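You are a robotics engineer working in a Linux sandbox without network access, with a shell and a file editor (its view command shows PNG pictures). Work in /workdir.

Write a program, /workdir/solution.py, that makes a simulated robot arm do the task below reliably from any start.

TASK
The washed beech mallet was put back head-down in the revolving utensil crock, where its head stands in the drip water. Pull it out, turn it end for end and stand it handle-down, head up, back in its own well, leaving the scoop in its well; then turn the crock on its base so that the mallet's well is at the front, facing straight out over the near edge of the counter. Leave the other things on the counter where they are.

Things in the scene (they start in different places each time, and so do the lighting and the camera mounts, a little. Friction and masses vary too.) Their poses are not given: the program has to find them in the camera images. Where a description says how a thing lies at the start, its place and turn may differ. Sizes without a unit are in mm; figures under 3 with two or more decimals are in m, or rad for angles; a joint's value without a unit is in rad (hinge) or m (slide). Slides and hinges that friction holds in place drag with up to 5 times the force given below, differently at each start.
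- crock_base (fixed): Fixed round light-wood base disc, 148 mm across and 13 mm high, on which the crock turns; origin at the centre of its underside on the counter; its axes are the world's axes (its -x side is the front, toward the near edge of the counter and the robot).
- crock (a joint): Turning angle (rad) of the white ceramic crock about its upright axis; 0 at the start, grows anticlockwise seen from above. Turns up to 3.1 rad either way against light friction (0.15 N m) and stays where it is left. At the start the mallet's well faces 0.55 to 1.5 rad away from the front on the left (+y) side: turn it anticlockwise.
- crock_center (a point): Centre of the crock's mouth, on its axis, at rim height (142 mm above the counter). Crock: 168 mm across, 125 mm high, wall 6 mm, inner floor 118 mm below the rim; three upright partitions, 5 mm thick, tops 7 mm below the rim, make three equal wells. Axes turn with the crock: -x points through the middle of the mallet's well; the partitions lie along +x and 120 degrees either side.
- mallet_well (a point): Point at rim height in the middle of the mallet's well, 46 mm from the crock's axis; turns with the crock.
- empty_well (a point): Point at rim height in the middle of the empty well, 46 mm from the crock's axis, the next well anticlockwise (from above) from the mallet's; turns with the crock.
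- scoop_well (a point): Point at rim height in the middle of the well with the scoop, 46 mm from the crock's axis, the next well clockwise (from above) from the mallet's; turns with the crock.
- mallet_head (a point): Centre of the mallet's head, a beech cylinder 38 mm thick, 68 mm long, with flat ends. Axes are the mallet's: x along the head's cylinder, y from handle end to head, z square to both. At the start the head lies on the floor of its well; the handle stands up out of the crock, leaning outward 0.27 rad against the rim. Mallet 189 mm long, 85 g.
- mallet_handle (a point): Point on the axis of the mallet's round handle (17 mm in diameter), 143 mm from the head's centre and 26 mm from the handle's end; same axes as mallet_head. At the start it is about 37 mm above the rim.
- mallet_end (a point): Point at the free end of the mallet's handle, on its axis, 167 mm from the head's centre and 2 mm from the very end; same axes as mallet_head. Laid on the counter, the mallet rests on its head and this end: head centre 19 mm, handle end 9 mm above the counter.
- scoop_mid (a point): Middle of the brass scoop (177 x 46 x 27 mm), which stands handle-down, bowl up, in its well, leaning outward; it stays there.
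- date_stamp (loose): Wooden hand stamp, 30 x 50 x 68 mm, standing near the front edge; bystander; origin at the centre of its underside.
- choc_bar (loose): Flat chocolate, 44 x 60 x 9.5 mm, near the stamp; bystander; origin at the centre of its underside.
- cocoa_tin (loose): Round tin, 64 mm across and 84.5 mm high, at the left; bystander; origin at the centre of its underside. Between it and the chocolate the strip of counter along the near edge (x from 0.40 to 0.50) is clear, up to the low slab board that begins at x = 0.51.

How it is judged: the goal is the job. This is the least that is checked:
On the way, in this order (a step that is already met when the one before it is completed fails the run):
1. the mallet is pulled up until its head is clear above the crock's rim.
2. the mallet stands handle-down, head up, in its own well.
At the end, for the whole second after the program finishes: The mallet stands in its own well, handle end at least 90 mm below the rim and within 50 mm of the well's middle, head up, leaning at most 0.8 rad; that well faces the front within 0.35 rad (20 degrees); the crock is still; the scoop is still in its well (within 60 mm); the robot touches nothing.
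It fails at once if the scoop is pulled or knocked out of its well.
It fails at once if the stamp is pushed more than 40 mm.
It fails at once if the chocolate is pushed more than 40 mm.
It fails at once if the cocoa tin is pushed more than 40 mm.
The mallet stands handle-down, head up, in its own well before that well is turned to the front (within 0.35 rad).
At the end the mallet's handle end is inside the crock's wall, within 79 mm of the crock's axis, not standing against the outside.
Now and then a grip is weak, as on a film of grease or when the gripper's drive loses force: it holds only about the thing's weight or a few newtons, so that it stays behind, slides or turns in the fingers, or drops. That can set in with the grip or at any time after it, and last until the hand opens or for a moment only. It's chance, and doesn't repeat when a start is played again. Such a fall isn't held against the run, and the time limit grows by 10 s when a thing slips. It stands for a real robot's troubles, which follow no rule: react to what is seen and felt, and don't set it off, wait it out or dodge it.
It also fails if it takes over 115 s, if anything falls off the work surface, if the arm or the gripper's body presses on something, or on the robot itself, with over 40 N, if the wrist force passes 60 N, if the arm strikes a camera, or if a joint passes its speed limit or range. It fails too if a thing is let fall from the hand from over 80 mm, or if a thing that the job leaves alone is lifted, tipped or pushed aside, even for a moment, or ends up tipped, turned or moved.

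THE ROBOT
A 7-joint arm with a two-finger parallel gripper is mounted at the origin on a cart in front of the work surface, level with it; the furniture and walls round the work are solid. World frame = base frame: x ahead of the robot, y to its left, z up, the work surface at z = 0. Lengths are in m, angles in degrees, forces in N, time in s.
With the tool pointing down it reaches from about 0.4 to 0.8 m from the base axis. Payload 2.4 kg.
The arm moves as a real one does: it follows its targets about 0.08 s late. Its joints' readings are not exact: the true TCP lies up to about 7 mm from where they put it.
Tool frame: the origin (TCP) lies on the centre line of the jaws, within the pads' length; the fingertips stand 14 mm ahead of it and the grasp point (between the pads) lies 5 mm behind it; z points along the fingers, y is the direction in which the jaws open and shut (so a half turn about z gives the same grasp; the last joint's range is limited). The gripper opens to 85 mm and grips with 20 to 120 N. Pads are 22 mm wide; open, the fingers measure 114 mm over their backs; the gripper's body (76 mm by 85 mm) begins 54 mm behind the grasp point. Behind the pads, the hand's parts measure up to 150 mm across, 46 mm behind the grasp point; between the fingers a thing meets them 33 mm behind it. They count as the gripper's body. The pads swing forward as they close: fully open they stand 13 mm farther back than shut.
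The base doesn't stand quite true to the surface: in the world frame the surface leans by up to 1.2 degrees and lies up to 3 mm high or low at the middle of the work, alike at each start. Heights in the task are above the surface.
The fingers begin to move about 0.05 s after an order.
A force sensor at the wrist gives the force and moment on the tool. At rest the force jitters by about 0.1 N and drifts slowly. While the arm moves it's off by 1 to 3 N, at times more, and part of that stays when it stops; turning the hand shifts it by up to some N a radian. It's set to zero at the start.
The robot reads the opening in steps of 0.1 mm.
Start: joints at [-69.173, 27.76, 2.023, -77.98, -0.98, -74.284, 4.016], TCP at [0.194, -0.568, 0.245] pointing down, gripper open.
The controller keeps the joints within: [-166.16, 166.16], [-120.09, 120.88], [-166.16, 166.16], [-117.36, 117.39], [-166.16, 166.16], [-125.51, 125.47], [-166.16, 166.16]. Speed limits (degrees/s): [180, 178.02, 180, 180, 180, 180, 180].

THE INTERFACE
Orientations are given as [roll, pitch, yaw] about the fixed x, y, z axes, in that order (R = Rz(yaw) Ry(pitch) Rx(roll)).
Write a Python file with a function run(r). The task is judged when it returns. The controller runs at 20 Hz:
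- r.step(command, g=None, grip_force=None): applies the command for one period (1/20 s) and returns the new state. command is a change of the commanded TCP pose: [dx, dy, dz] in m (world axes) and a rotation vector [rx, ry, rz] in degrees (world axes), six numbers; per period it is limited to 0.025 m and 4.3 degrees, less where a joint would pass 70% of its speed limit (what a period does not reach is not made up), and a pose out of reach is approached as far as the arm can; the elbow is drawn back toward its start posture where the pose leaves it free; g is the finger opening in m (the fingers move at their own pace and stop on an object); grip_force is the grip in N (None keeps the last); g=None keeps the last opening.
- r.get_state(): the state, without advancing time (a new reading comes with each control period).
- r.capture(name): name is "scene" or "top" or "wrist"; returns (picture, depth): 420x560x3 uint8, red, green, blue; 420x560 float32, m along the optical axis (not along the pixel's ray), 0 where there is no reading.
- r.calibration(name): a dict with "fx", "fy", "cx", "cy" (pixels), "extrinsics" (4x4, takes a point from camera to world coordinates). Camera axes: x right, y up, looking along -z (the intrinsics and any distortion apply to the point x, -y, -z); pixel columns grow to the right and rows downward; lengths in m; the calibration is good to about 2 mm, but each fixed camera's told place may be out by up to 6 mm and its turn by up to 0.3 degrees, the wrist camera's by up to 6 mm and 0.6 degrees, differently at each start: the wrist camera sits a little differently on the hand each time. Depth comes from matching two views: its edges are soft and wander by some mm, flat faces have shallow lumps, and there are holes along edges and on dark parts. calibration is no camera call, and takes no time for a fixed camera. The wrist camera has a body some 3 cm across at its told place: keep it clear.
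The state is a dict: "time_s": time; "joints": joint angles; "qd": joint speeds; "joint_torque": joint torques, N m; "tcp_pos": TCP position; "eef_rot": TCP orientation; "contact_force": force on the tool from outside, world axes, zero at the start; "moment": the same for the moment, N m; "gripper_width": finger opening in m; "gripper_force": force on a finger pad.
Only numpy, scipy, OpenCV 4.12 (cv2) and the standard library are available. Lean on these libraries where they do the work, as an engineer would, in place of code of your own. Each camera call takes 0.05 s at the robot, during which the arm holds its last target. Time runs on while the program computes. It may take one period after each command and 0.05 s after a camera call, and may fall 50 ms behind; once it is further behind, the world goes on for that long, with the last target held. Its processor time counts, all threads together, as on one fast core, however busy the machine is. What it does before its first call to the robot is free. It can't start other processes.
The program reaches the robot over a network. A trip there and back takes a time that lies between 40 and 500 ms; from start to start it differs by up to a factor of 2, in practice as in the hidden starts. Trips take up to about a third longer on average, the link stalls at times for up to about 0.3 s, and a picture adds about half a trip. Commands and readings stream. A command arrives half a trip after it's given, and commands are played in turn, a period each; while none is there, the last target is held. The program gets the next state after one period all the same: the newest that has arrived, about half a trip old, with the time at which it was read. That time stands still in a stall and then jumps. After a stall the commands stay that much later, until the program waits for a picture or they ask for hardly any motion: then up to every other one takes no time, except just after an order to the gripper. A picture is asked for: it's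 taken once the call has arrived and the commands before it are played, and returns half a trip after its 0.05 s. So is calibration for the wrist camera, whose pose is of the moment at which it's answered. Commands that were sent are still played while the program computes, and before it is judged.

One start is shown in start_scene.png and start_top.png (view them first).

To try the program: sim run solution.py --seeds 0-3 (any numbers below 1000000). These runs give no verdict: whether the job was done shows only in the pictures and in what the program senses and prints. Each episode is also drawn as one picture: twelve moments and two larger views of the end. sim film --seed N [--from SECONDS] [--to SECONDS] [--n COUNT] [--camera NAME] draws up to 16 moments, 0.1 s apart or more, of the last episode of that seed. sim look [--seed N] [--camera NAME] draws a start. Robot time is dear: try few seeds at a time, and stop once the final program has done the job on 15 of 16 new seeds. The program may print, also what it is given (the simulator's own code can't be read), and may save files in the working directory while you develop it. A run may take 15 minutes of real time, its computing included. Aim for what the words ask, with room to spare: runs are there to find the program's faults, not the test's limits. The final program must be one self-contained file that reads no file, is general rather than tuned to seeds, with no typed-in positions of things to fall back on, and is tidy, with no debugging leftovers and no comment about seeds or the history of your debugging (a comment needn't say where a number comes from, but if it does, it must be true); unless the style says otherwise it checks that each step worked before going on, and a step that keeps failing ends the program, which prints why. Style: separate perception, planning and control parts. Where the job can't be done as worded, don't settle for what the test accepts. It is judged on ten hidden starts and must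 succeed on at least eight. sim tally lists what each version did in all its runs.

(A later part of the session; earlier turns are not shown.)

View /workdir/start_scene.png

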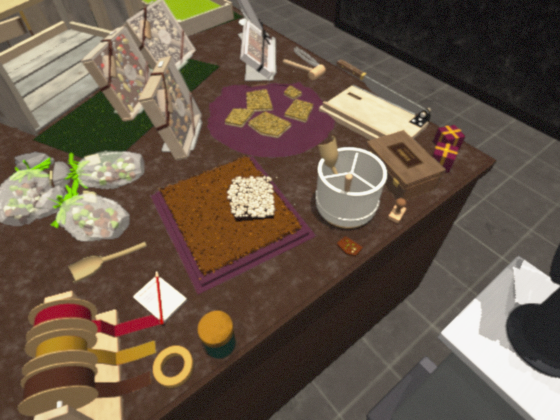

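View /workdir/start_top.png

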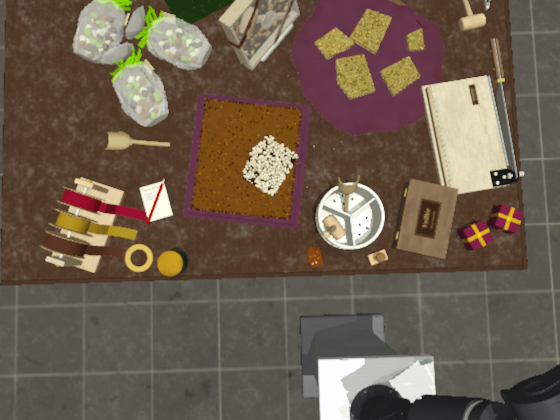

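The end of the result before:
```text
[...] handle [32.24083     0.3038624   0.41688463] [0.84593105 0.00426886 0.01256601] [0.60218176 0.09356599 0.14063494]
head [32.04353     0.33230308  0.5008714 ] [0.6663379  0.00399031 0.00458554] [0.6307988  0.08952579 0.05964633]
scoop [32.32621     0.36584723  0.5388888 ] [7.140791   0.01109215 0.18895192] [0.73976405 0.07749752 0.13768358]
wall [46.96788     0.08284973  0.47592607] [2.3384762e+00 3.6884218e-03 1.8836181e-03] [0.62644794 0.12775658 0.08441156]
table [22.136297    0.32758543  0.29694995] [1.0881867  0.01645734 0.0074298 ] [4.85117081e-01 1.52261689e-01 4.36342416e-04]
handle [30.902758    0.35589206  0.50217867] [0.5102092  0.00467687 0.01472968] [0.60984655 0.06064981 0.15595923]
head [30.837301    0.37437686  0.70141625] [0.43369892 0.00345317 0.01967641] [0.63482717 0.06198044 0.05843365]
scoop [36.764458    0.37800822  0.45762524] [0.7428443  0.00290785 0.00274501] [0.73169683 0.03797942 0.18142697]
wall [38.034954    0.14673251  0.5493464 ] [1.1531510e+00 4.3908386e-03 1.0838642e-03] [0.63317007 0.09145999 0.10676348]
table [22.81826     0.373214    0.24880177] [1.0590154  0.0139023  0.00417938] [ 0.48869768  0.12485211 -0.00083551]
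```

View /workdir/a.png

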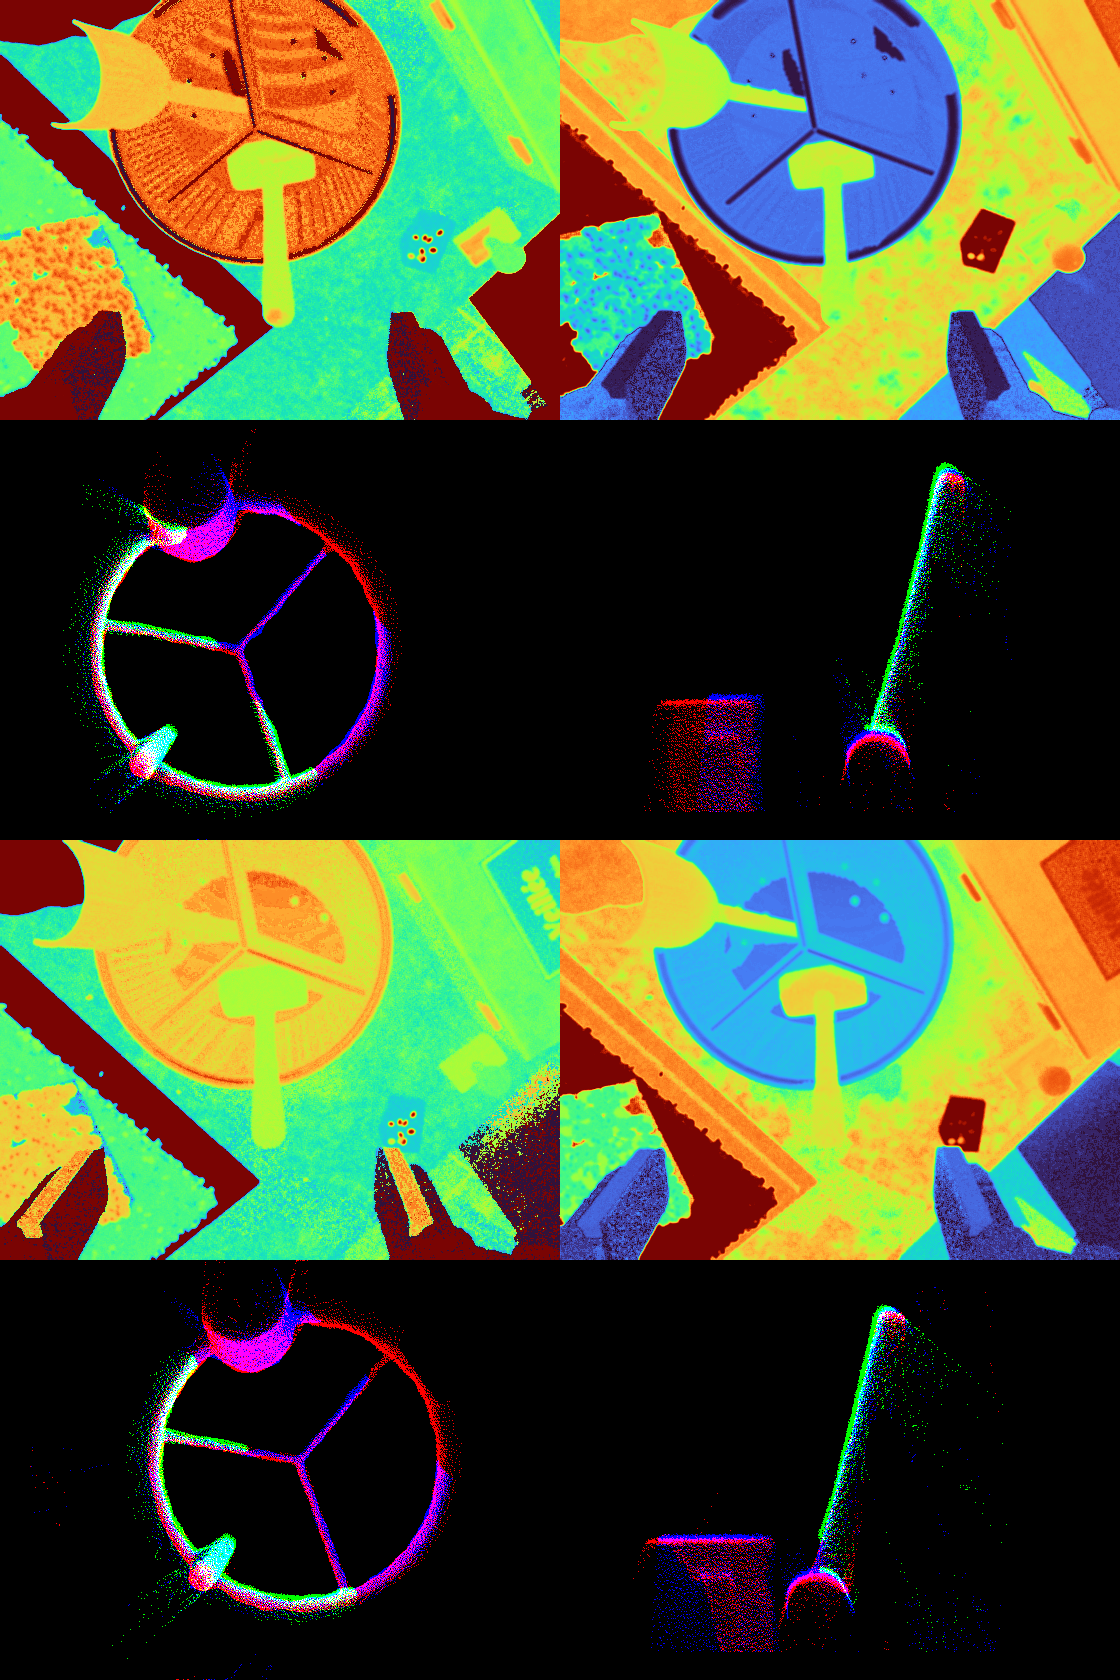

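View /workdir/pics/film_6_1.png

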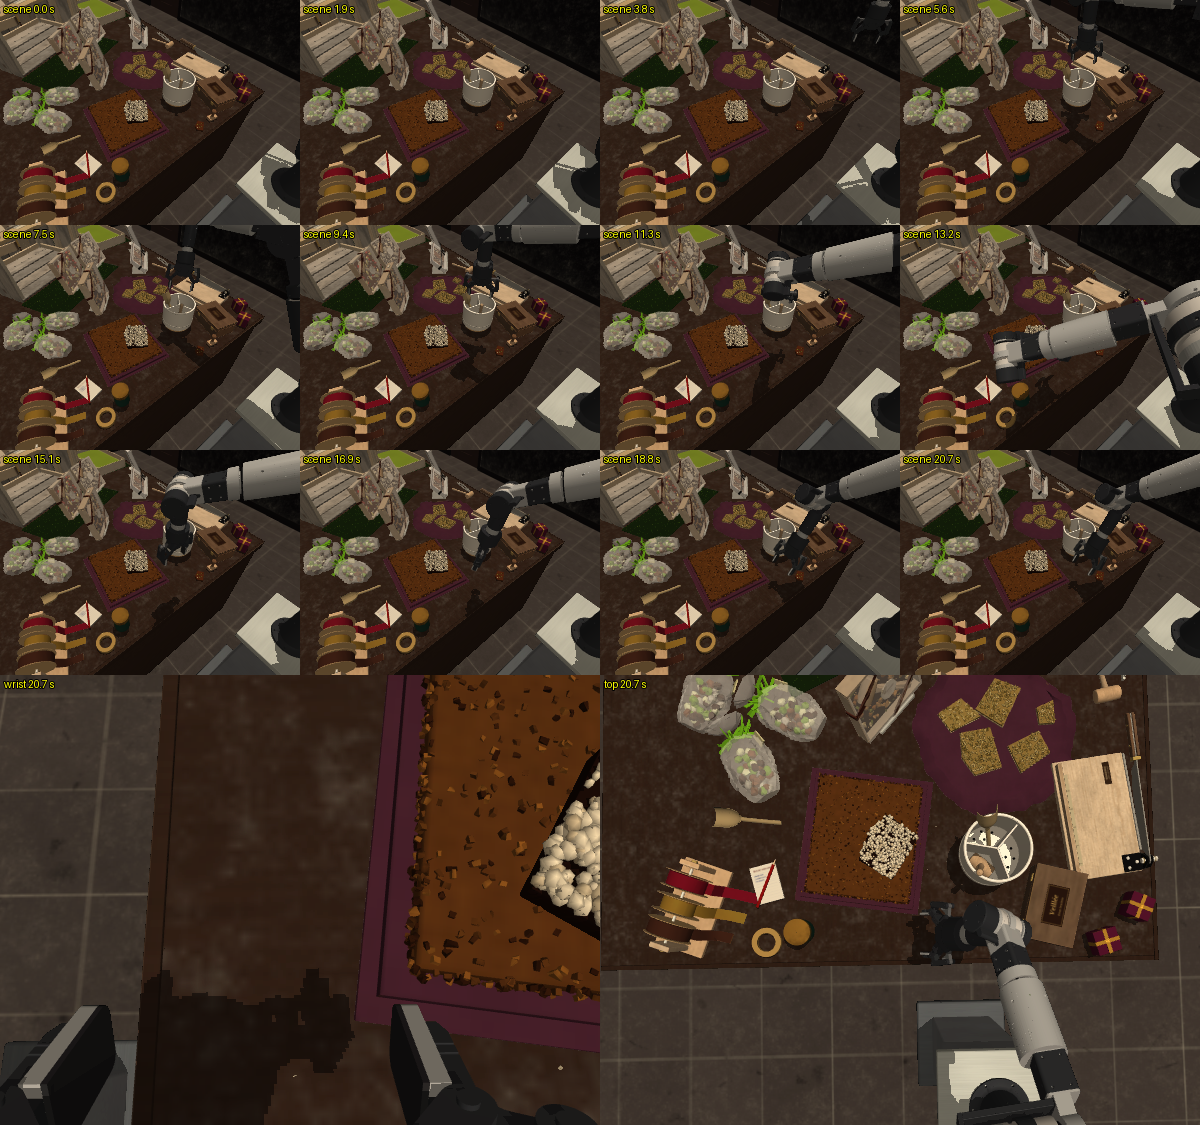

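```bash
cd /workdir; cat > solution.py <<'E'
"""Stand the mallet head-up in its well of the crock, then turn that well to the front.

The mallet is pulled out by its handle, laid on the counter, taken again by the flat ends of
its head and stood in the well. The crock is turned by pushing a partition with shut fingers.
Each action is chosen from a new look at the scene, which is also how slips are made good.

Poses are 4x4 matrices. Lengths are in m and angles in rad, except at the robot's interface.
"""
from itertools import product

import cv2
import numpy as np
from scipy import ndimage
from scipy.optimize import least_squares
from scipy.spatial.distance import cdist
from scipy.spatial.transform import Rotation

deg = np.radians
norm = np.linalg.norm
UP = np.array([0.0, 0.0, 1.0])

# Crock frame: origin on its axis at counter level, -x through the mallet's well.
RIM_Z, PARTITION_Z, FLOOR_Z = 0.142, 0.135, 0.024
INNER_R, OUTER_R, WELL_R, PARTITION_HALF = 0.078, 0.084, 0.046, 0.0025
START_HEADING = -(0.55 + 1.5) / 2
# Mallet frame: origin at the head's centre, x along the head, the handle along -y.
HEAD_R, HEAD_HALF, HANDLE_R, HANDLE_END = 0.019, 0.034, 0.0085, 0.169
FOOT = np.array([0.0, -HANDLE_END, 0.0])
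STRIP_X = (0.40, 0.50)
# Hand and arm.
OPEN, HALF_OPEN, PAD_HALF = 0.085, 0.050, 0.011
SHOULDER_Z, UPPER_ARM, FOREARM, WRIST_TO_TCP = 0.2676, 0.4399, 0.4066, 0.3003
PERIOD = 0.05


class StepFailed(Exception):
    """A step did not have the effect it was meant to have."""


# ------------------------------------------------------------------------------ geometry

def unit(v):
    return v / np.maximum(norm(v, axis=-1, keepdims=True), 1e-9)


def wrap(angle, period=2 * np.pi):
    return (angle + period / 2) % period - period / 2


def heading(v):
    return np.arctan2(v[1], v[0])


def rotation(rotvec):
    return Rotation.from_rotvec(rotvec).as_matrix()


def pose(position, axes=np.eye(3)):
    T = np.eye(4)
    T[:3, :3], T[:3, 3] = axes, position
    return T


def inverse(T):
    return np.linalg.inv(T)


def to_world(T, points):
    return np.asarray(points) @ T[:3, :3].T + T[:3, 3]


def to_local(T, points):
    return (np.asarray(points) - T[:3, 3]) @ T[:3, :3]


def shifted(T, offset):
    return pose(T[:3, 3] + offset, T[:3, :3])


def turned(T, rotvec, centre):
    R = rotation(rotvec)
    return pose(centre + R @ (T[:3, 3] - centre), R @ T[:3, :3])


def backed_off(tool, distance):
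    return shifted(tool, -distance * tool[:3, 2])


def swing(a, b):
    """Rotation vector of the shortest turn from direction a to direction b."""
    axis = np.cross(a, b)
    return unit(axis) * np.arctan2(norm(axis), np.dot(a, b))


def tool_axes(yaw, pitch=0.0):
    """Tool pointing down, its x (camera) side toward yaw, the hand leaning that way by pitch."""
    return Rotation.from_euler("xyz", [np.pi, pitch, yaw]).as_matrix()


def yaw_and_tilt(tool):
    """Splits an orientation into a yaw, unwrapped to suit the last joint, and a tilt vector."""
    tilt = swing(-UP, tool[:3, 2])
    azimuth = heading(to_world(tool, [0, 0, -WRIST_TO_TCP]))
    return azimuth + wrap(heading(rotation(-tilt) @ tool[:3, 0]) - azimuth), tilt


def to_coordinates(tool):
    """Position, yaw and tilt relative to the yaw: the coordinates in which paths are straight."""
    yaw, tilt = yaw_and_tilt(tool)
    return np.r_[tool[:3, 3], yaw, (rotation(-yaw * UP) @ tilt)[:2]]


def from_coordinates(c):
    return pose(c[:3], rotation(c[3] * UP) @ rotation([c[4], c[5], 0]) @ np.diag([1, -1, -1]))


def box_distance(*excess):
    """Signed distance to a box, from how far a point lies beyond each pair of its faces."""
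    q = np.stack(excess)
    return norm(np.maximum(q, 0), axis=0) + np.minimum(q.max(axis=0), 0)


def mallet_distance(p):
    x, y, z = p.T
    head = box_distance(np.hypot(y, z) - HEAD_R, np.abs(x) - HEAD_HALF)
    handle = box_distance(np.hypot(x, z) - HANDLE_R, np.abs(y + HANDLE_END / 2) - HANDLE_END / 2)
    return np.minimum(head, handle)


def crock_distance(p):
    x, y, z = p.T
    r = np.hypot(x, y)
    across = r * np.abs(np.sin(wrap(np.arctan2(y, x), deg(120))))
    wall = box_distance(np.maximum(INNER_R - r, r - OUTER_R), z - RIM_Z)
    partitions = box_distance(across - PARTITION_HALF, r - OUTER_R, z - PARTITION_Z)
    floor = box_distance(r - INNER_R, z - FLOOR_Z)
    return np.minimum.reduce([wall, partitions, floor])


def fingertip_z(opening):
    return 0.014 - 0.013 * (opening / OPEN) ** 2.5


def hand_boxes(opening):
    """Centres and half sizes, in the tool frame, of boxes that enclose the hand."""
    tip, gap = fingertip_z(opening), opening / 2
    boxes = [([0, 0, -0.070], [0.020, 0.063 + 0.28 * gap, 0.022]),      # linkage
             ([0, 0, -0.150], [0.040, 0.043, 0.091]),                   # body
             ([0.060, 0.011, -0.135], [0.042, 0.020, 0.022]),           # camera
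             ([0, 0, -WRIST_TO_TCP], [0.060, 0.060, 0.070])]            # wrist
    for side in (-1, 1):
        boxes += [([0, side * (gap + 0.004), tip - 0.019], [PAD_HALF, 0.004, 0.019]),
                  ([0, side * (gap + 0.011), tip - 0.022], [0.008, 0.004, 0.016]),
                  ([0, side * (gap + 0.012), tip - 0.050], [0.018, 0.016, 0.012])]
    return np.array(boxes).transpose(1, 0, 2)


def hand_distance(p, opening):
    centres, halves = hand_boxes(opening)
    return box_distance(*(np.abs(p[:, None] - centres) - halves).T).min(axis=0)


def hand_corners(opening):
    centres, halves = hand_boxes(opening)
    return np.vstack([centres + halves * signs for signs in product((-1, 1), repeat=3)])


# ---------------------------------------------------------------------------- perception

class View:
    """A picture with its depth as points, in the frame in which the camera's pose is given."""

    def __init__(self, picture, depth, lens, camera):
        self.picture, self.depth, self.lens, self.camera = picture, depth, lens, camera
        v, u = np.indices(depth.shape)
        rays = np.dstack([(u - lens["cx"]) / lens["fx"], (lens["cy"] - v) / lens["fy"],
                          -np.ones(depth.shape)])
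        self.points = to_world(camera, rays * depth[..., None])
        self.valid = depth > 0
        step = cv2.morphologyEx(cv2.medianBlur(depth, 3), cv2.MORPH_GRADIENT, np.ones((3, 3)))
        self.solid = self.valid & (step < 0.022 * depth)
        colour = cv2.blur(picture, (3, 3)).astype(np.float32) / 255
        hue, saturation, value = cv2.split(cv2.cvtColor(colour, cv2.COLOR_RGB2HSV))
        self.white = saturation < 0.23
        beech = (hue > 25) & (hue < 62) & (saturation > 0.2)
        self.wooden = (beech | (value > 0.96)) & (saturation < 0.55)

    def drop_hand(self, tool, opening):
        near = self.solid & (self.depth < 0.2)
        self.solid[near] = hand_distance(to_local(tool, self.points[near]), opening) > 0.005

    def cloud(self, mask=True, spacing=0.004):
        return thinned(self.points[self.solid & mask], spacing)

    def project(self, points):
        """Row, column and depth of each point, and whether it falls inside the picture."""
        x, y, z = np.moveaxis(to_local(self.camera, points), -1, 0)
        depth = np.maximum(-z, 1e-3)
        row = np.rint(self.lens["cy"] - self.lens["fy"] * y / depth).astype(int)
        col = np.rint(self.lens["cx"] + self.lens["fx"] * x / depth).astype(int)
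        rows, cols = self.depth.shape
        inside = (row >= 0) & (row < rows) & (col >= 0) & (col < cols)
        return row.clip(0, rows - 1), col.clip(0, cols - 1), depth, inside


def thinned(points, spacing):
    """The mean of the points in each occupied cell of a grid."""
    keys = np.floor(points / spacing).astype(np.int64) @ [1 << 32, 1 << 16, 1]
    _, cell, count = np.unique(keys, return_inverse=True, return_counts=True)
    return np.column_stack([np.bincount(cell, axis) / count for axis in points.T])


def fit_pose(points, distance, guess, scale):
    """Moves a shape, given by its distance function, from the guess onto the points."""
    points = points[::len(points) // 1200 + 1]

    def moved(x):
        return guess @ pose(x[:3], rotation(10 * x[3:]))

    def residuals(x):
        return np.r_[distance(to_local(moved(x), points)), 0.1 * x] / scale

    return moved(least_squares(residuals, np.zeros(6), loss="cauchy", x_scale=0.005,
                               ftol=1e-4, max_nfev=25).x)


def camera_offset(view):
    """Error of the wrist camera's told place, from the open fingers seen in the tool frame."""
    p = view.points[view.solid & (view.depth < 0.2)]
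    p = p[(p[:, 2] > -0.028) & (p[:, 2] < -0.010)]
    faces = p[np.abs(p[:, 0]) < 0.003]
    dy = np.mean([s * np.percentile(s * faces[s * faces[:, 1] > 0, 1], 30) for s in (-1, 1)])
    pad_y = OPEN / 2 + 0.003
    dx = np.percentile(p[np.abs(np.abs(p[:, 1] - dy) - pad_y) < 0.001, 0], 70) - PAD_HALF
    shifts = np.arange(-0.009, 0.009, 0.00025)
    edge = np.zeros(len(shifts))
    for side, y in product((-1, 1), pad_y + np.linspace(-0.0015, 0.0015, 7)):
        line = [PAD_HALF + dx, side * y + dy, fingertip_z(OPEN)] + np.outer(shifts, UP)
        colours = view.picture[view.project(line)[:2]].astype(float)
        edge += norm(ndimage.gaussian_filter1d(colours, 3, axis=0, order=1), axis=1)
    return np.array([dx, dy, shifts[edge.argmax()]])


def spot_crock(top):
    """Rough pose of the crock: the white ring at rim height in the view from above."""
    p = top.points[top.valid & top.white]
    p = p[(np.abs(p[:, 2] - PARTITION_Z) < 0.025) & (p[:, 0] > STRIP_X[0])]
    cell = 0.004
    edges = np.arange(-1, 1, cell)
    occupied = np.histogram2d(p[:, 0], p[:, 1], [edges, edges])[0] > 0
    ring = cv2.circle(np.zeros((51, 51), np.float32), (25, 25), round(0.081 / cell), 1, 2)
    votes = cv2.filter2D(occupied.astype(np.float32), -1, ring)
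    if votes.max() < 0.12 * ring.sum():
        raise StepFailed("the crock is not to be seen")
    centre = edges[list(np.unravel_index(votes.argmax(), votes.shape))] + cell / 2
    return pose([*centre, 0], rotation(START_HEADING * UP))


def spot_strip(top):
    """Middle of the longest low stretch of the counter along its near edge."""
    p = top.points[top.valid]
    p = p[(p[:, 0] > STRIP_X[0]) & (p[:, 0] < STRIP_X[1])]
    edges = np.arange(-0.8, 0.8, 0.01)
    low = np.histogram(p[np.abs(p[:, 2]) < 0.025, 1], edges)[0]
    runs, count = ndimage.label(low > 0.92 * np.histogram(p[:, 1], edges)[0])
    if not count:
        raise StepFailed("no clear strip of counter is to be seen")
    longest = runs == np.bincount(runs)[1:].argmax() + 1
    return np.array([np.mean(STRIP_X), edges[:-1][longest].mean(), 0])


def spot_new_wood(before, now):
    """Middle of the largest patch that has turned wood-coloured between two fixed views."""
    changed = cv2.absdiff(before.picture, now.picture).max(axis=2) > 35
    x, _, z = np.moveaxis(now.points, -1, 0)
    mask = changed & now.wooden & now.valid & (x > STRIP_X[0] - 0.05) & (np.abs(z - 0.1) < 0.13)
    patches, count = ndimage.label(ndimage.binary_dilation(mask, iterations=3))
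    sizes = np.bincount(patches[mask])
    if not count or sizes.max() < 30:
        return None
    p = now.points[mask & (patches == sizes.argmax())]
    return np.percentile(p, [3, 97], axis=0).mean(axis=0)


def fit_counter(points):
    """Frame whose xy plane is the counter, from a cloud that shows the clear strip."""
    strip = (points[:, 0] > STRIP_X[0]) & (points[:, 0] < STRIP_X[1])
    terms = np.c_[points[:, :2], np.ones(len(points))]
    plane = np.array([0, 0, np.median(points[strip, 2])])
    for band in (0.005, 0.004, 0.003, 0.002, 0.002):
        on = np.abs(terms @ plane - points[:, 2]) < band
        plane = np.linalg.lstsq(terms[on], points[on, 2], rcond=None)[0]
    return pose(plane[2] * UP, rotation(swing(UP, [-plane[0], -plane[1], 1])))


def counter_height(view, place):
    """Height of the counter around a place that is known to lie about on it."""
    p = view.points[view.solid] - place
    near = (norm(p[:, :2], axis=1) < 0.045) & (np.abs(p[:, 2]) < 0.010)
    return place[2] + (np.median(p[near, 2]) if near.sum() > 200 else 0)


def find_crock(view, guess):
    """Pose of the crock. The guess tells the three wells apart and must be right to 60 degrees."""
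    points = view.cloud(view.white)
    p = to_local(guess, points)
    points = points[(norm(p[:, :2], axis=1) < OUTER_R + 0.02) & (p[:, 2] > 0.012)]
    if len(points) < 300:
        raise StepFailed("the wrist camera does not see the crock")
    trials = [guess @ pose([0, 0, 0], rotation(a * UP)) for a in deg(np.arange(-56, 57, 4))]
    crock = min(trials, key=lambda T: np.abs(crock_distance(to_local(T, points[::3])))
                .clip(0, 0.015).sum())
    for scale in (0.005, 0.0012):
        crock = fit_pose(points, crock_distance, crock, scale)
    if np.median(np.abs(crock_distance(to_local(crock, points)))) > 0.002:
        raise StepFailed("what the wrist camera sees does not fit the crock")
    return crock


def mallet_evidence(view, poses, tolerance):
    """How well the view bears out each pose: from -1 to 1, for the head and for the handle."""

    def look_up(points):
        row, col, depth, inside = view.project(points)
        return view.depth[row, col] - depth, inside & view.valid[row, col], view.wooden[row, col]

    def cylinder(axis, stations, radius):
        centres = poses[:, None, :3, 3] + stations[:, None] * axis[:, None]
        rays = unit(centres - view.camera[:3, 3])
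        side = np.cross(rays, axis[:, None])
        slant = np.maximum(norm(side, axis=-1, keepdims=True), 0.3)
        gap, seen, wooden = look_up(centres - rays * radius / slant)
        hit, miss = seen & wooden & (np.abs(gap) < tolerance), seen & (gap > 2 * tolerance)
        score = hit.astype(float)
        for sign in (-1, 1):
            gap, seen, wooden = look_up(centres + sign * (radius + 0.012) * unit(side))
            score -= 0.5 * (hit & seen & wooden & (np.abs(gap + radius) < radius))
        return (score - miss).mean(axis=1)

    return (cylinder(poses[:, :3, 0], np.array([-28, -22, -15, 15, 22, 28]) / 1000, HEAD_R),
            cylinder(-poses[:, :3, 1], np.linspace(0.035, 0.160, 10), HANDLE_R))


def mallet_guesses(view, points, draws=12000, keep=6):
    """Likely poses, drawn from pairs of points taken to lie on the head and on the handle."""
    rng = np.random.default_rng(0)
    rays = unit(points - view.camera[:3, 3])
    a, b = rng.integers(len(points), size=(2, 6 * draws))
    heads = points[a] + 0.9 * HEAD_R * rays[a]
    along = heads - points[b] - HANDLE_R * rays[b]
    fitting = np.flatnonzero(np.abs(norm(along, axis=1) - 0.12) < 0.05)[:draws]
    y = unit(along[fitting])
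    x = unit(np.cross(y, rng.normal(size=y.shape)))
    poses = np.tile(np.eye(4), (len(y), 1, 1))
    poses[:, :3] = np.stack([x, y, np.cross(x, y), heads[fitting]], axis=-1)
    return poses[np.argsort(-sum(mallet_evidence(view, poses, 0.006)))[:keep]]


def find_mallet(view, crock, counter, guess=None):
    """Pose of the mallet, or None if the view does not show it."""
    points = view.cloud(ndimage.binary_erosion(view.wooden, iterations=2), 0.003)
    points = points[(to_local(counter, points)[:, 2] > 0.006)
                    & (crock_distance(to_local(crock, points)) > 0.004)
                    & (norm(points - view.camera[:3, 3], axis=1) < 0.55)]

    def refined(mallet):
        for reach, scale in ((0.018, 0.004), (0.006, 0.0015)):
            near = points[mallet_distance(to_local(mallet, points)) < reach]
            if len(near) < 60:
                return 0, None
            mallet = fit_pose(near, mallet_distance, mallet, scale)
        (head,), (handle,) = mallet_evidence(view, mallet[None], 0.005)
        return (head + handle, mallet) if min(head, handle) > 0.25 else (0, None)

    results = [(0, None) if guess is None else refined(guess)]
    if results[0][0] < 1.4 and len(points) >= 60:
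        results += [refined(T) for T in mallet_guesses(view, points)]
    score, mallet = max(results, key=lambda result: result[0])
    return mallet if score > 0.95 else None


def scoop_in_place(view, crock):
    x, y, z = to_local(crock, view.points[view.solid]).T
    in_sector = np.abs(wrap(np.arctan2(y, x) - deg(60))) < deg(60)
    return np.sum(in_sector & (np.hypot(x, y) < 0.12) & (z > RIM_Z + 0.015)) > 300


# ------------------------------------------------------------------------------ planning

TRAVEL_Z = 0.28                 # the empty hand passes over the crock and its utensils
STAND_OFF = 0.06                # straight run into and out of a grasp
HOVER = 0.035                   # the mallet is turned this far above the counter
HANDLE_GRIP = 0.135             # from the head's centre to where the handle is held
STAND_LEAN, STAND_FOOT_R = deg(21), 0.020


def reachable(tool):
    """Whether the elbow and wrist joints stay inside their ranges, with the elbow up."""
    wrist = to_world(tool, [0, 0, -WRIST_TO_TCP]) - SHOULDER_Z * UP
    span = norm(wrist)
    if not 0.452 < span < 0.83:
        return False
    droop = np.arccos((FOREARM ** 2 + span ** 2 - UPPER_ARM ** 2) / (2 * FOREARM * span))
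    forearm = Rotation.from_euler("yz", [np.arccos(wrist[2] / span) + droop, heading(wrist)])
    x, y, z = forearm.apply(UP) @ tool[:3, :3]
    return deg(12) < np.arccos(z) < deg(120) and abs(np.arctan2(y, x)) < deg(152)


def clearance(tool, opening, obstacles):
    p = to_local(tool, obstacles)
    p = p[(np.abs(p[:, 0] - 0.02) < 0.11) & (np.abs(p[:, 1]) < 0.10) & (p[:, 2] < 0.04)]
    return hand_distance(p, opening).min(initial=0.025)


def lowest_z(tool, opening):
    return to_world(tool, hand_corners(opening))[:, 2].min()


def looking_at(point, yaw, height):
    """Tool pose, with the TCP at a height, that has the point in the middle of the picture."""
    ahead = 0.084 - (height + 0.129 - point[2]) * np.tan(deg(14))
    axes = tool_axes(yaw)
    return pose(np.r_[point[:2], height] - ahead * axes[:, 0], axes)


def looking_into(crock):
    return looking_at(to_world(crock, [-0.025, 0, RIM_Z]), heading(crock[:3, 0]), TRAVEL_Z + 0.01)


def crossing(start, goal, obstacles, held=None):
    """Waypoints from start to goal by which the hand, and a mallet held, pass over everything."""
    body = hand_corners(OPEN)
    if held is not None:
        head = [[x, 0, 0] for x in (-HEAD_HALF, 0, HEAD_HALF)]
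        body = np.vstack([body, to_world(held, head), to_world(held, np.linspace(0, FOOT, 6))])
    tall = thinned(obstacles[obstacles[:, 2] > 0.025], 0.015)
    ends = np.array([to_coordinates(start), to_coordinates(goal)])
    ends[:, 2] = ends[:, 2].max()
    rise = 0
    for c in np.linspace(*ends, 12):
        p = to_world(from_coordinates(c), body)
        i, j = np.nonzero(cdist(p[:, :2], tall[:, :2]) < 0.03)
        rise = np.max(tall[j, 2] + 0.025 - p[i, 2], initial=rise)
    return [shifted(from_coordinates(c), rise * UP) for c in ends] + [goal]


def posture(mallet, crock):
    """'head down' or 'head up' in the crock, 'standing' as the job wants it, or else 'lying'."""
    head, foot = to_local(crock, to_world(mallet, [[0, 0, 0], FOOT]))
    if norm(head[:2]) < INNER_R and head[2] < RIM_Z - HEAD_R and foot[2] > head[2]:
        return "head down"
    if norm(foot[:2]) < INNER_R and foot[2] < RIM_Z - 0.04:
        home = norm(foot[:2] - [-WELL_R, 0]) < 0.042 and foot[2] < FLOOR_Z + 0.015
        return "standing" if home and mallet[2, 1] > np.cos(0.65) else "head up"
    return "lying"


def grasp_frame(point, depth, approach, camera_side):
    """Tool pose that has a point at a depth along its z axis."""
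    jaws = unit(np.cross(approach, camera_side))
    return pose(point - depth * approach, np.c_[np.cross(jaws, approach), jaws, approach])


def handle_grasps(mallet):
    """(cost, tool pose) for slanting grasps on the handle, the camera toward the head."""
    x, y, z = mallet[:3, :3].T
    for roll, slant in product(deg(np.arange(0, 360, 15)), deg([45, 38, 60, 80])):
        approach = np.cos(slant) * y + np.sin(slant) * (np.cos(roll) * z + np.sin(roll) * x)
        tilt = np.arccos(-approach[2])
        if tilt < deg(52):
            cost = abs(wrap(roll, np.pi)) + abs(slant - deg(45)) + 0.6 * tilt
            yield cost, grasp_frame(to_world(mallet, [0, -HANDLE_GRIP, 0]), 0.003, approach, y)


def head_grasps(mallet):
    """(cost, tool pose) for grasps on the head's flat ends, the camera toward the handle."""
    _, y, z = mallet[:3, :3].T
    for side, slant in product((-1, 1), deg([55, 60, 65, 72, 48, 35, 20])):
        approach = -np.cos(slant) * y + np.sin(slant) * side * z
        if -approach[2] > np.cos(deg(50)):
            yield abs(slant - deg(55)), grasp_frame(mallet[:3, 3], -0.003, approach, -y)


def by_merit(options, least=0.002):
    """From (cost, clearance, plan) triples, the usable plans: cheap ones with room come first."""
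    usable = [option for option in options if option[1] > least]
    usable.sort(key=lambda option: option[0] - 60 * min(option[1], 0.012))
    return [option[2] for option in usable]


def standing_tool(crock, held):
    """Tool pose that holds the mallet leaning outward, its foot in the well's inner corner."""
    along = np.array([-np.sin(STAND_LEAN), 0, np.cos(STAND_LEAN)])
    across = np.array([0, -np.sign(held[1, 0]), 0])
    foot = np.array([-STAND_FOOT_R, 0, FLOOR_Z + 0.005])
    mallet = pose(foot + HANDLE_END * along, np.c_[across, along, np.cross(across, along)])
    return crock @ mallet @ inverse(held)


def with_foot_at(tool, held, point):
    return shifted(tool, point - to_world(tool @ held, FOOT))


def over_well(tool, held, crock):
    return with_foot_at(tool, held, to_world(crock, [-0.040, 0, RIM_Z + 0.025]))


def plan_head_grasp(mallet, crock, obstacles, least=0.002):
    """A grasp on the head with which the mallet can be stood in its well, or None."""
    options = []
    for cost, tool in head_grasps(mallet):
        held = inverse(tool) @ mallet
        final = standing_tool(crock, held)
        if all(map(reachable, (tool, final, over_well(final, held, crock)))):
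            room = min(clearance(tool, OPEN, obstacles), clearance(final, OPEN, obstacles))
            options.append((cost, room, tool))
    return next(iter(by_merit(options, least)), None)


def head_drop(mallet):
    """How far the head reaches below its centre."""
    return HEAD_HALF * abs(mallet[2, 0]) + HEAD_R * norm(mallet[:2, 0])


def laying_tool(place, held):
    """Tool pose that holds the mallet level, just off the counter, over its place there."""
    along, jaws = place[:3, 1], np.cross(place[:3, 1], UP)
    axes = Rotation.align_vectors([along, jaws], [held[:3, 1], [0, 1, 0]])[0].as_matrix()
    head_axis = axes @ held[:3, 0]
    roll = wrap(np.arctan2(head_axis[2], head_axis @ jaws), np.pi)
    axes = rotation(along * roll / 2) @ axes
    tool = pose(place[:3, 3] - axes @ held[:3, 3], axes)
    rise = max(head_drop(tool @ held) + 0.001, place[2, 3] + 0.004 - lowest_z(tool, 2 * HANDLE_R))
    return shifted(tool, rise * UP)


def free_places(points, counter):
    """Level frames on the counter (y toward the head) where the mallet fits, roomiest first."""
    cell = 0.005
    height = to_local(counter, points)[:, 2]
    flat = points[np.abs(height) < 0.004]
    edges = [np.arange(lo - cell, hi + 2 * cell, cell)
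             for lo, hi in zip(flat[:, :2].min(axis=0), flat[:, :2].max(axis=0))]
    free = ndimage.binary_closing(np.histogram2d(*flat[:, :2].T, edges)[0] > 0)
    free &= np.histogram2d(*points[height > 0.005, :2].T, edges)[0] == 0
    room = ndimage.distance_transform_edt(free) * cell
    outline = np.array([[x, 0, 0] for x in (-0.045, 0, 0.045)] + list(np.linspace(0, FOOT, 8)))
    heads = thinned(flat, 0.012)
    heads = heads[(heads[:, 0] > STRIP_X[0]) & (heads[:, 0] < STRIP_X[1])]
    ranked = []
    for side, skew in product((0, 180), (0, -8, 8)):
        axes = rotation(deg(side + skew) * UP)
        cells = ((heads[:, None] + outline @ axes.T)[..., :2] - [e[0] for e in edges]) / cell - 0.5
        margins = ndimage.map_coordinates(room, cells.T, order=1).min(axis=0)
        ranked += [(m, pose(head, axes)) for m, head in zip(margins, heads) if m > 0.015]
    return [place for _, place in sorted(ranked, key=lambda entry: -entry[0])]


def plan_laying(mallet, crock, places, obstacles):
    """A grasp on the handle, and a place from which the mallet can then be taken by the head."""
    options = [(cost, clearance(tool, HALF_OPEN, obstacles), tool)
               for cost, tool in handle_grasps(mallet) if reachable(tool)]
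    for tool, least in product(by_merit(options)[:3], (0.020, 0.012, 0.005)):
        tall = obstacles[obstacles[:, 2] > 0.04]
        for place in places:
            laying = laying_tool(place, inverse(tool) @ mallet)
            if not reachable(laying) or clearance(laying, HALF_OPEN, tall) < least:
                continue
            lying = shifted(place, HEAD_R * UP) @ pose([0, 0, 0], rotation([deg(3.5), 0, 0]))
            regrasp = plan_head_grasp(lying, crock, obstacles, least / 3)
            if regrasp is not None and clearance(regrasp, OPEN, tall) >= least:
                return tool, place
    raise StepFailed("there is no clear way to take the mallet and lay it on the counter")


def arc(tool, rotvec, centre, count=6):
    return [turned(tool, share * rotvec, centre) for share in np.linspace(0, 1, count + 1)[1:]]


def pulling_path(tool, held, crock):
    """Up through the middle of the well that the head is in, until it is clear of the rim."""
    head = (tool @ held)[:3, 3]
    local = to_local(crock, head)
    bearing = heading(local) - wrap(heading(local) - np.pi, deg(120))
    x, y = WELL_R * np.cos(bearing), WELL_R * np.sin(bearing)
    return [shifted(tool, to_world(crock, [x, y, z]) - head)
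            for z in (local[2] + 0.04, RIM_Z + HEAD_R + 0.025)]


def path_to_place(tool, held, laying, obstacles):
    """Carries the mallet as it hangs to just above its place, and levels it there."""
    hover = shifted(laying, HOVER * UP)
    head = (hover @ held)[:3, 3]
    axes = rotation(wrap(heading(hover[:3, 1]) - heading(tool[:3, 1])) * UP) @ tool[:3, :3]
    arrival = pose(head - axes @ held[:3, 3], axes)
    levelling = Rotation.from_matrix(hover[:3, :3] @ axes.T).as_rotvec()
    return crossing(tool, arrival, obstacles, held) + arc(arrival, levelling, head)


def lowering_path(laying, held, held_now):
    """Sets the mallet down. One that has sagged lands on its head and is swung down about it."""
    head = (laying @ held)[:3, 3]
    planned, actual = (-laying[:3, :3] @ T[:3, 3] for T in (held, held_now))
    if actual[2] < planned[2] + 0.002:
        return [laying]
    return [pose(head + rotation(share * swing(actual, planned)) @ actual, laying[:3, :3])
            for share in np.linspace(0, 1, 8)]


def path_to_well(tool, held, crock, obstacles):
    """Raises the mallet by its head, rights it about its foot and carries it over its well."""
    goal = over_well(standing_tool(crock, held), held, crock)
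    mallet = tool @ held
    if posture(mallet, crock) == "lying":
        path = [shifted(tool, HOVER * UP)]
        righting = swing(mallet[:3, 1], UP)
        path += arc(path[0], righting - STAND_LEAN * unit(righting), to_world(path[0] @ held, FOOT))
    else:
        rise = to_world(goal @ held, FOOT)[2] - to_world(mallet, FOOT)[2]
        path = [shifted(tool, rise * (UP + mallet[:3, 1] / mallet[2, 1]) / 2)]
    return path + crossing(path[-1], goal, obstacles, held)


def standing_path(tool, held, crock):
    """Lowers the mallet, at the slant it has, to the well's floor, then leans it to the rim."""
    final = standing_tool(crock, held)
    foot = to_world(final @ held, FOOT)
    down = with_foot_at(tool, held, foot)
    leaning = swing((tool @ held)[:3, 1], (final @ held)[:3, 1])
    entry = over_well(tool, held, crock)
    near = shifted(down, 0.15 * (entry[:3, 3] - down[:3, 3]))
    return [entry, near], [down] + arc(down, leaning, foot, 3)


def plan_turning(crock, obstacles):
    """Entry pose, pushing path and exit pose of shut fingers that turn the crock by its empty well."""
    angle = -heading(crock[:3, 0])
    way = np.sign(angle)
    partition = crock @ pose([0, 0, 0], rotation((0 if way > 0 else deg(240)) * UP))
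    options = []
    for side, lean in product((1, -1), deg([0, 12, 24])):
        touch = [0.048, -way * (PARTITION_HALF + PAD_HALF + 0.014 * np.sin(lean)), PARTITION_Z - 0.002]
        contact = partition @ pose(touch, tool_axes(side * deg(90), -way * side * lean))
        entry = shifted(contact, -way * 0.008 * partition[:3, 1])
        path = [contact] + arc(contact, angle * crock[:3, 2], crock[:3, 3], 16)
        leave = turned(entry, angle * crock[:3, 2], crock[:3, 3])
        if all(map(reachable, path)):
            cost = lean + 0.1 * abs(yaw_and_tilt(entry)[0])
            options.append((cost, clearance(entry, 0, obstacles[obstacles[:, 2] > RIM_Z + 0.015]),
                            (entry, path, leave)))
    plans = by_merit(options)
    if not plans:
        raise StepFailed("the hand has no room to reach into the empty well")
    return plans[0]


# ------------------------------------------------------------------------------- control

class Arm:
    """Smooth force-guarded moves, the gripper and the cameras."""

    def __init__(self, robot):
        self.robot = robot
        self.lens = robot.calibration("wrist")
        self.state = robot.get_state()
        self.target = self.tool
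        told = inverse(self.tool) @ np.array(self.lens["extrinsics"])
        self.mount = shifted(told, -camera_offset(View(*robot.capture("wrist"), self.lens, told)))

    @property
    def tool(self):
        axes = Rotation.from_euler("xyz", self.state["eef_rot"], degrees=True).as_matrix()
        return pose(self.state["tcp_pos"], axes)

    @property
    def opening(self):
        return self.state["gripper_width"]

    @property
    def still(self):
        return np.abs(self.state["qd"]).max() < 1.0

    def hold(self, periods=1, **gripper):
        for _ in range(periods):
            self.state = self.robot.step(np.zeros(6), **gripper)

    def command(self, tool):
        turn = Rotation.from_matrix(tool[:3, :3] @ self.target[:3, :3].T).as_rotvec(degrees=True)
        self.state = self.robot.step(np.r_[tool[:3, 3] - self.target[:3, 3], turn])
        self.target = tool

    def settle(self):
        """Waits for the arm to come to rest; returns whether it is at its target."""
        for waited in range(50):
            self.hold()
            there = norm((self.tool - self.target)[:3] * [0.2, 0.2, 0.2, 1]) < 0.004
            if self.still and (there or waited > 20):
                break
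        if not there:
            self.target = self.tool
        return there

    def stream(self, waypoints, speed, turn_rate, force_limit):
        knots = np.array([to_coordinates(T) for T in [self.target, *waypoints]])
        legs = np.diff(knots, axis=0)
        durations = np.maximum(norm(legs[:, :3], axis=1) / speed, norm(legs[:, 3:], axis=1) / turn_rate)
        times = np.r_[0, np.cumsum(durations + 1e-6)]
        window = np.hanning(9)[1:-1]
        ticks = np.arange(-2, times[-1] / PERIOD + 4) * PERIOD
        samples = np.column_stack([np.interp(ticks, times, column) for column in knots.T])
        samples = ndimage.convolve1d(samples, window / window.sum(), axis=0, mode="nearest")
        free = np.array(self.state["contact_force"])
        for sent, sample in enumerate(samples):
            self.command(from_coordinates(sample))
            if norm(self.state["contact_force"] - free) > force_limit:
                touch = norm(samples[:sent + 1, :3] - self.state["tcp_pos"], axis=1).argmin()
                for back in samples[max(touch - 4, 0):sent][::-1]:
                    self.command(from_coordinates(back))
                self.settle()
                raise StepFailed("the hand met something in its way")

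    def move(self, waypoints, speed=0.3, turn_rate=deg(75), force_limit=15):
        """Follows the waypoints with rounded corners and stops at the last; backs off on contact."""
        self.stream(waypoints, speed, turn_rate, force_limit)
        if not self.settle():
            self.stream(waypoints[-1:], speed / 2, turn_rate / 2, force_limit)
            if not self.settle():
                raise StepFailed("the arm does not reach its target")

    def set_jaws(self, opening, force=None, wait=True):
        """Orders an opening and waits until the fingers are there or have stopped on something."""
        self.hold(g=opening, grip_force=force)
        first, readings = self.opening, {}
        for _ in range(50 if wait else 0):
            self.hold()
            readings[self.state["time_s"]] = self.opening
            recent = list(readings.values())[-5:]
            stopped = len(recent) == 5 and np.ptp(recent) < 0.0004 and abs(self.opening - first) > 0.003
            if stopped or abs(self.opening - opening) < 0.002:
                break

    def wrist_view(self):
        picture, depth = self.robot.capture("wrist")
        self.state = self.robot.get_state()
        view = View(picture, depth, self.lens, self.tool @ self.mount)
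        view.drop_hand(self.tool, self.opening)
        return view

    def top_view(self):
        lens = self.robot.calibration("top")
        return View(*self.robot.capture("top"), lens, np.array(lens["extrinsics"]))


# ------------------------------------------------------------------------------- the job

class Job:
    """Looks, picks the step that the scene calls for, does it, and looks again."""

    MOST_TRIES = 4
    FRONT_TOLERANCE = deg(6)

    def __init__(self, robot):
        self.arm = Arm(robot)
        self.top = self.arm.top_view()
        self.crock = spot_crock(self.top)
        self.mallet = None
        self.crock_points = self.nearby_points = np.empty((0, 3))
        far = self.top.cloud(spacing=0.012)
        self.fixed_points = far[(far[:, 0] > STRIP_X[0]) & (far[:, 2] > 0.05)]
        self.travel(looking_at(spot_strip(self.top), 0, TRAVEL_Z + 0.06))
        near = self.arm.wrist_view().cloud()
        self.counter = fit_counter(near)
        self.places = free_places(near, self.counter)
        fixed = np.vstack([self.fixed_points, self.raised(near)])
        self.fixed_points = fixed[norm(to_local(self.crock, fixed)[:, :2], axis=1) > 0.13]

    def raised(self, points):
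        return thinned(points[to_local(self.counter, points)[:, 2] > 0.006], 0.007)

    def obstacles(self):
        return np.vstack([self.fixed_points, self.crock_points, self.nearby_points])

    def without_mallet(self, points):
        return points[mallet_distance(to_local(self.mallet, points)) > 0.009]

    def travel(self, goal):
        self.arm.move(crossing(self.arm.target, goal, self.obstacles()), speed=0.38)

    def look_into_crock(self):
        self.arm.set_jaws(OPEN, wait=False)
        self.travel(looking_into(self.crock))
        view = self.arm.wrist_view()
        self.crock = find_crock(view, self.crock)
        self.crock_points, self.nearby_points = self.raised(view.cloud()), np.empty((0, 3))
        if not scoop_in_place(view, self.crock):
            raise StepFailed("the scoop is not to be seen in its well")
        return find_mallet(view, self.crock, self.counter, self.mallet)

    def look_around(self, point, yaw):
        yaw = heading(point) + np.clip(wrap(yaw - heading(point)), -deg(125), deg(125))
        near_crock = norm(to_local(self.crock, point)[:2]) < 0.2
        self.travel(looking_at(point, yaw, TRAVEL_Z if near_crock else max(point[2] + 0.1, 0.2)))
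        view = self.arm.wrist_view()
        self.nearby_points = self.raised(view.cloud())
        return find_mallet(view, self.crock, self.counter, self.mallet)

    def search_from_above(self):
        self.travel(turned(looking_into(pose(self.crock[:3, 3])), -deg(35) * UP, np.zeros(3)))
        point = spot_new_wood(self.top, self.arm.top_view())
        if point is None:
            point = to_world(self.crock, RIM_Z * UP)
        for yaw in deg([0, 80, -80]):
            mallet = self.look_around(point, yaw)
            if mallet is not None:
                return mallet
        raise StepFailed("the mallet is nowhere to be seen")

    def survey(self):
        """Measures the crock and the mallet anew."""
        mallet = self.look_into_crock()
        if mallet is not None:
            self.mallet = mallet
        if self.mallet is not None and posture(self.mallet, self.crock) == "lying":
            closer = self.look_around(to_world(self.mallet, 0.4 * FOOT), heading(-self.mallet[:3, 1]))
            mallet = mallet if closer is None else closer
        self.mallet = self.search_from_above() if mallet is None else mallet

    def grasp(self, tool, opening, width, force):
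        """Takes the mallet, aiming again from close by; returns its pose in the tool frame."""
        self.arm.set_jaws(opening, wait=False)
        self.travel(backed_off(tool, STAND_OFF))
        view = self.arm.wrist_view()
        mallet = find_mallet(view, self.crock, self.counter, self.mallet)
        if mallet is not None:
            if mallet[:3, 0] @ self.mallet[:3, 0] < 0:
                mallet = mallet @ np.diag([-1, 1, -1, 1])
            aimed = mallet @ inverse(self.mallet) @ tool
            self.mallet = mallet
            if norm(aimed[:3, 3] - tool[:3, 3]) > 0.015 or norm(aimed[:3, :3] - tool[:3, :3]) > 0.4:
                raise StepFailed("the mallet is not where it was seen")
            tool = aimed
        below = to_world(self.counter, to_local(self.counter, tool[:3, 3]) * [1, 1, 0])
        tool = shifted(tool, max(counter_height(view, below) + 0.003 - lowest_z(tool, width), 0) * UP)
        self.arm.move([backed_off(tool, 0.7 * STAND_OFF), tool], speed=0.07)
        self.arm.set_jaws(0, force)
        self.check_grip(width)
        return inverse(self.arm.tool) @ self.mallet

    def check_grip(self, width):
        if abs(self.arm.opening - width) > 0.007:
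            raise StepFailed("the mallet is not between the fingers")

    def held_pose(self, held, width):
        """Where the mallet is in the tool frame now, going by the fingers and the camera."""
        self.mallet = self.arm.tool @ held
        self.check_grip(width)
        mallet = find_mallet(self.arm.wrist_view(), self.crock, self.counter, self.mallet)
        return held if mallet is None else inverse(self.arm.tool) @ mallet

    def let_go(self, opening):
        self.arm.set_jaws(opening)
        self.arm.move([backed_off(self.arm.target, STAND_OFF)], speed=0.15)

    def lay_down(self, obstacles):
        """Takes the mallet by its handle, out of the crock if need be, and lays it on the strip."""
        tool, place = plan_laying(self.mallet, self.crock, self.places, obstacles)
        held = self.grasp(tool, HALF_OPEN, 2 * HANDLE_R, 60)
        if posture(self.mallet, self.crock) == "head down":
            self.arm.move(pulling_path(self.arm.target, held, self.crock), speed=0.1)
        else:
            self.arm.move([shifted(self.arm.target, HOVER * UP)], speed=0.1)
        self.check_grip(2 * HANDLE_R)
        self.arm.move(path_to_place(self.arm.target, held, laying_tool(place, held), obstacles), speed=0.22)
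        held_now = self.held_pose(held, 2 * HANDLE_R)
        middle = to_world(place, 0.6 * FOOT)
        place = shifted(place, (counter_height(self.arm.wrist_view(), middle) - middle[2]) * UP)
        self.arm.move(lowering_path(laying_tool(place, held), held, held_now), speed=0.05)
        self.mallet = shifted(place, HEAD_R * UP)
        self.let_go(HALF_OPEN)

    def stand_up(self, tool, obstacles):
        """Takes the mallet by its head and stands it in its well."""
        held = self.grasp(tool, OPEN, 2 * HEAD_HALF, 30)
        self.arm.move(path_to_well(self.arm.target, held, self.crock, obstacles), speed=0.22)
        held = self.held_pose(held, 2 * HEAD_HALF)
        descent, landing = standing_path(self.arm.target, held, self.crock)
        self.arm.move(descent, speed=0.1, force_limit=8)
        self.arm.move(landing, speed=0.03, force_limit=8)
        self.mallet = self.arm.tool @ held
        self.let_go(OPEN)

    def turn_crock(self):
        """Pushes a partition round until the mallet's well faces the front."""
        entry, path, leave = plan_turning(self.crock, self.obstacles())
        self.arm.set_jaws(0, 60, wait=False)
        self.travel(shifted(entry, 0.09 * UP))
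        self.arm.move([entry], speed=0.09)
        self.arm.move(path, speed=0.025, force_limit=32)
        turn = leave @ inverse(entry)
        self.crock, self.mallet = turn @ self.crock, turn @ self.mallet
        self.arm.move([leave, shifted(leave, 0.02 * UP), shifted(leave, 0.13 * UP)], speed=0.12, force_limit=32)

    def run(self):
        for _ in range(6):
            self.survey()
            if posture(self.mallet, self.crock) == "standing":
                if abs(heading(self.crock[:3, 0])) < self.FRONT_TOLERANCE:
                    return
                self.turn_crock()
                continue
            obstacles = self.without_mallet(self.obstacles())
            tool = plan_head_grasp(self.mallet, self.crock, obstacles)
            if tool is None:
                self.lay_down(obstacles)
            else:
                self.stand_up(tool, obstacles)


def run(r):
    try:
        Job(r).run()
        print("Done: the mallet stands head up in its well, and the well faces the front.")
    except StepFailed as reason:
        print(f"Stopped: {reason}.")
E
cat > tail.py <<'E'

# ---- debug harness
import pickle, time, sys
np.set_printoptions(precision=4, suppress=True, linewidth=170)
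LOG={'views':[],'st':[]}; _R=[None]
def _t(): return '%.1f'%_R[0].get_state()['time_s']
def _wrap(name, show):
    f=globals()[name]
    def g(*a,**k):
        t=time.process_time(); o=f(*a,**k); print(_t(),name,'(%.2fs)'%(time.process_time()-t),show(o,*a)); return o
    globals()[name]=g
def _sm(o,view,crock,counter,guess=None):
    LOG['views'].append((view.picture,view.depth,view.lens,view.camera,view.solid,crock,counter,guess,o))
    if o is None: return None
    return 'head',o[:3,3],'y',o[:3,1],'xz %.2f'%o[2,0],posture(o,crock),'footC',to_local(crock,to_world(o,FOOT)),np.ravel(mallet_evidence(view,o[None],.005)), None if guess is None else (o[:3,3]-guess[:3,3])
_wrap('find_mallet',_sm)
_wrap('camera_offset',lambda o,*a:o)
_wrap('find_crock',lambda o,*a:(o[:3,3],o[:3,2],'%.1f'%np.degrees(heading(o[:3,0]))))
_wrap('fit_counter',lambda o,*a:(o[:3,3],o[:3,2]))
_wrap('free_places',lambda o,*a:len(o))
_wrap('counter_height',lambda o,v,p:'%.4f'%(o-p[2]))
_wrap('plan_laying',lambda o,*a:(LOG.setdefault('plan',[]).append(a),o[0][:3,2],o[1][:3,3],o[1][:3,1]))
_mv=Arm.move
def _move(self,w,**k):
    n=len(LOG['st']);t=_t()
    try: _mv(self,w,**k)
    finally:
        F=np.array([s['contact_force'] for s in LOG['st'][n:]])
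        if VERB: print('   ',t,'-',_t(),sys._getframe(1).f_code.co_name,self.tool[:3,3],'err',((self.tool-w[-1])[:3,3]*1e3).round(1),'q',self.state['joints'].round(),'F %.1f'%norm(F-F[0],axis=1).max(),'w %.4f'%self.opening)
Arm.move=_move
class _P:
    def __init__(s,r): s.r=r
    def __getattr__(s,n): return getattr(s.r,n)
    def step(s,*a,**k):
        o=s.r.step(*a,**k);LOG['st'].append(o);return o
_run=run
def run(r):
    _R[0]=r; key=int(abs(r.calibration('top')['extrinsics'][0][3])*1e6);print('key',key)
    try: _run(_P(r))
    finally: print(_t());pickle.dump(LOG,open('/workdir/data/r%d.pkl'%key,'wb'))
VERB=True
E
cat > t0.py <<'E'
from solution import *
import pickle,glob,time
np.set_printoptions(precision=4, suppress=True, linewidth=170)
def tl(s): return pose(s['tcp_pos'],Rotation.from_euler('xyz',s['eef_rot'],degrees=True).as_matrix())
for f in sorted(glob.glob('data/[pq]*')):
    D=pickle.load(open(f,'rb'));c=D['wrist'][1];told=inverse(tl(D['s']))@c['extrinsics']
    off=camera_offset(View(*D['wrist'][0],c,told));top=View(*D['top'][0],D['top'][1],D['top'][1]['extrinsics']);ck=spot_crock(top)
    print(f,off,ck[:3,3],spot_strip(top))
    for cap,c,s in D.get('v',[])[:3]:
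        t=time.time();v=View(*cap,c,tl(s)@shifted(told,-off));v.drop_hand(tl(s),.085);t1=time.time()
        ck=find_crock(v,ck);t2=time.time();m=find_mallet(v,ck,np.eye(4));t3=time.time()
        print('  ',to_world(ck,RIM_Z*UP),ck[:3,2],np.degrees(heading(ck[:3,0])).round(1),None if m is None else (to_local(ck,m[:3,3]),to_world(m,FOOT),np.ravel(mallet_evidence(v,m[None],.005))),np.diff([t,t1,t2,t3]))
E
python3 t0.py
```

```text
data/p456337.pkl [-0.004   0.0007 -0.0035] [0.662 0.046 0.   ] [0.45  0.225 0.   ]
data/p470134.pkl [-0.002  -0.0041 -0.0062] [0.662 0.014 0.   ] [0.45 0.23 0.  ]
data/p470347.pkl [-0.0032  0.0019 -0.006 ] [0.606 0.034 0.   ] [0.45 0.22 0.  ]
data/p471599.pkl [ 0.0008  0.0002 -0.007 ] [0.586 0.026 0.   ] [0.45 0.26 0.  ]
data/q456337.pkl [-0.0039  0.0009 -0.0037] [0.662 0.046 0.   ] [0.45 0.22 0.  ]
   [0.658  0.0454 0.1358] [ 0.0019 -0.0145  0.9999] -43.0 (array([-0.0499, -0.001 ,  0.0422]), array([0.5855, 0.1067, 0.1998]), array([1., 1.])) [0.0261 0.103  0.4168]
   [0.6573 0.0475 0.1404] [-0.0026 -0.0023  1.    ] -39.3 None [0.036  0.0876 0.3303]
   [0.6531 0.0481 0.1364] [ 0.0187 -0.0209  0.9996] -40.4 (array([ 0.0737, -0.188 ,  0.0669]), array([ 0.4508, -0.0414,  0.0758]), array([0.5833, 0.4   ])) [0.0283 0.0782 0.5853]
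data/q470134.pkl [-0.002  -0.0041 -0.006 ] [0.662 0.018 0.   ] [0.45  0.225 0.   ]
   [0.6638 0.0153 0.134 ] [ 0.0073 -0.0159  0.9998] -39.7 (array([-0.0424,  0.0016,  0.0416]), array([0.5959, 0.0716, 0.1974]), array([1., 1.])) [0.0269 0.0801 0.4952]
   [0.6627 0.0168 0.1379] [-0.0109 -0.0211  0.9997] -39.1 None [0.0308 0.0638 0.4088]
   [0.6641 0.013  0.1343] [ 0.0135 -0.0272  0.9995] -43.3 (array([ 0.0529, -0.1438,  0.0681]), array([ 0.4481, -0.0604,  0.0734]), array([0.4167, 0.65  ])) [0.0251 0.0809 0.4812]
```

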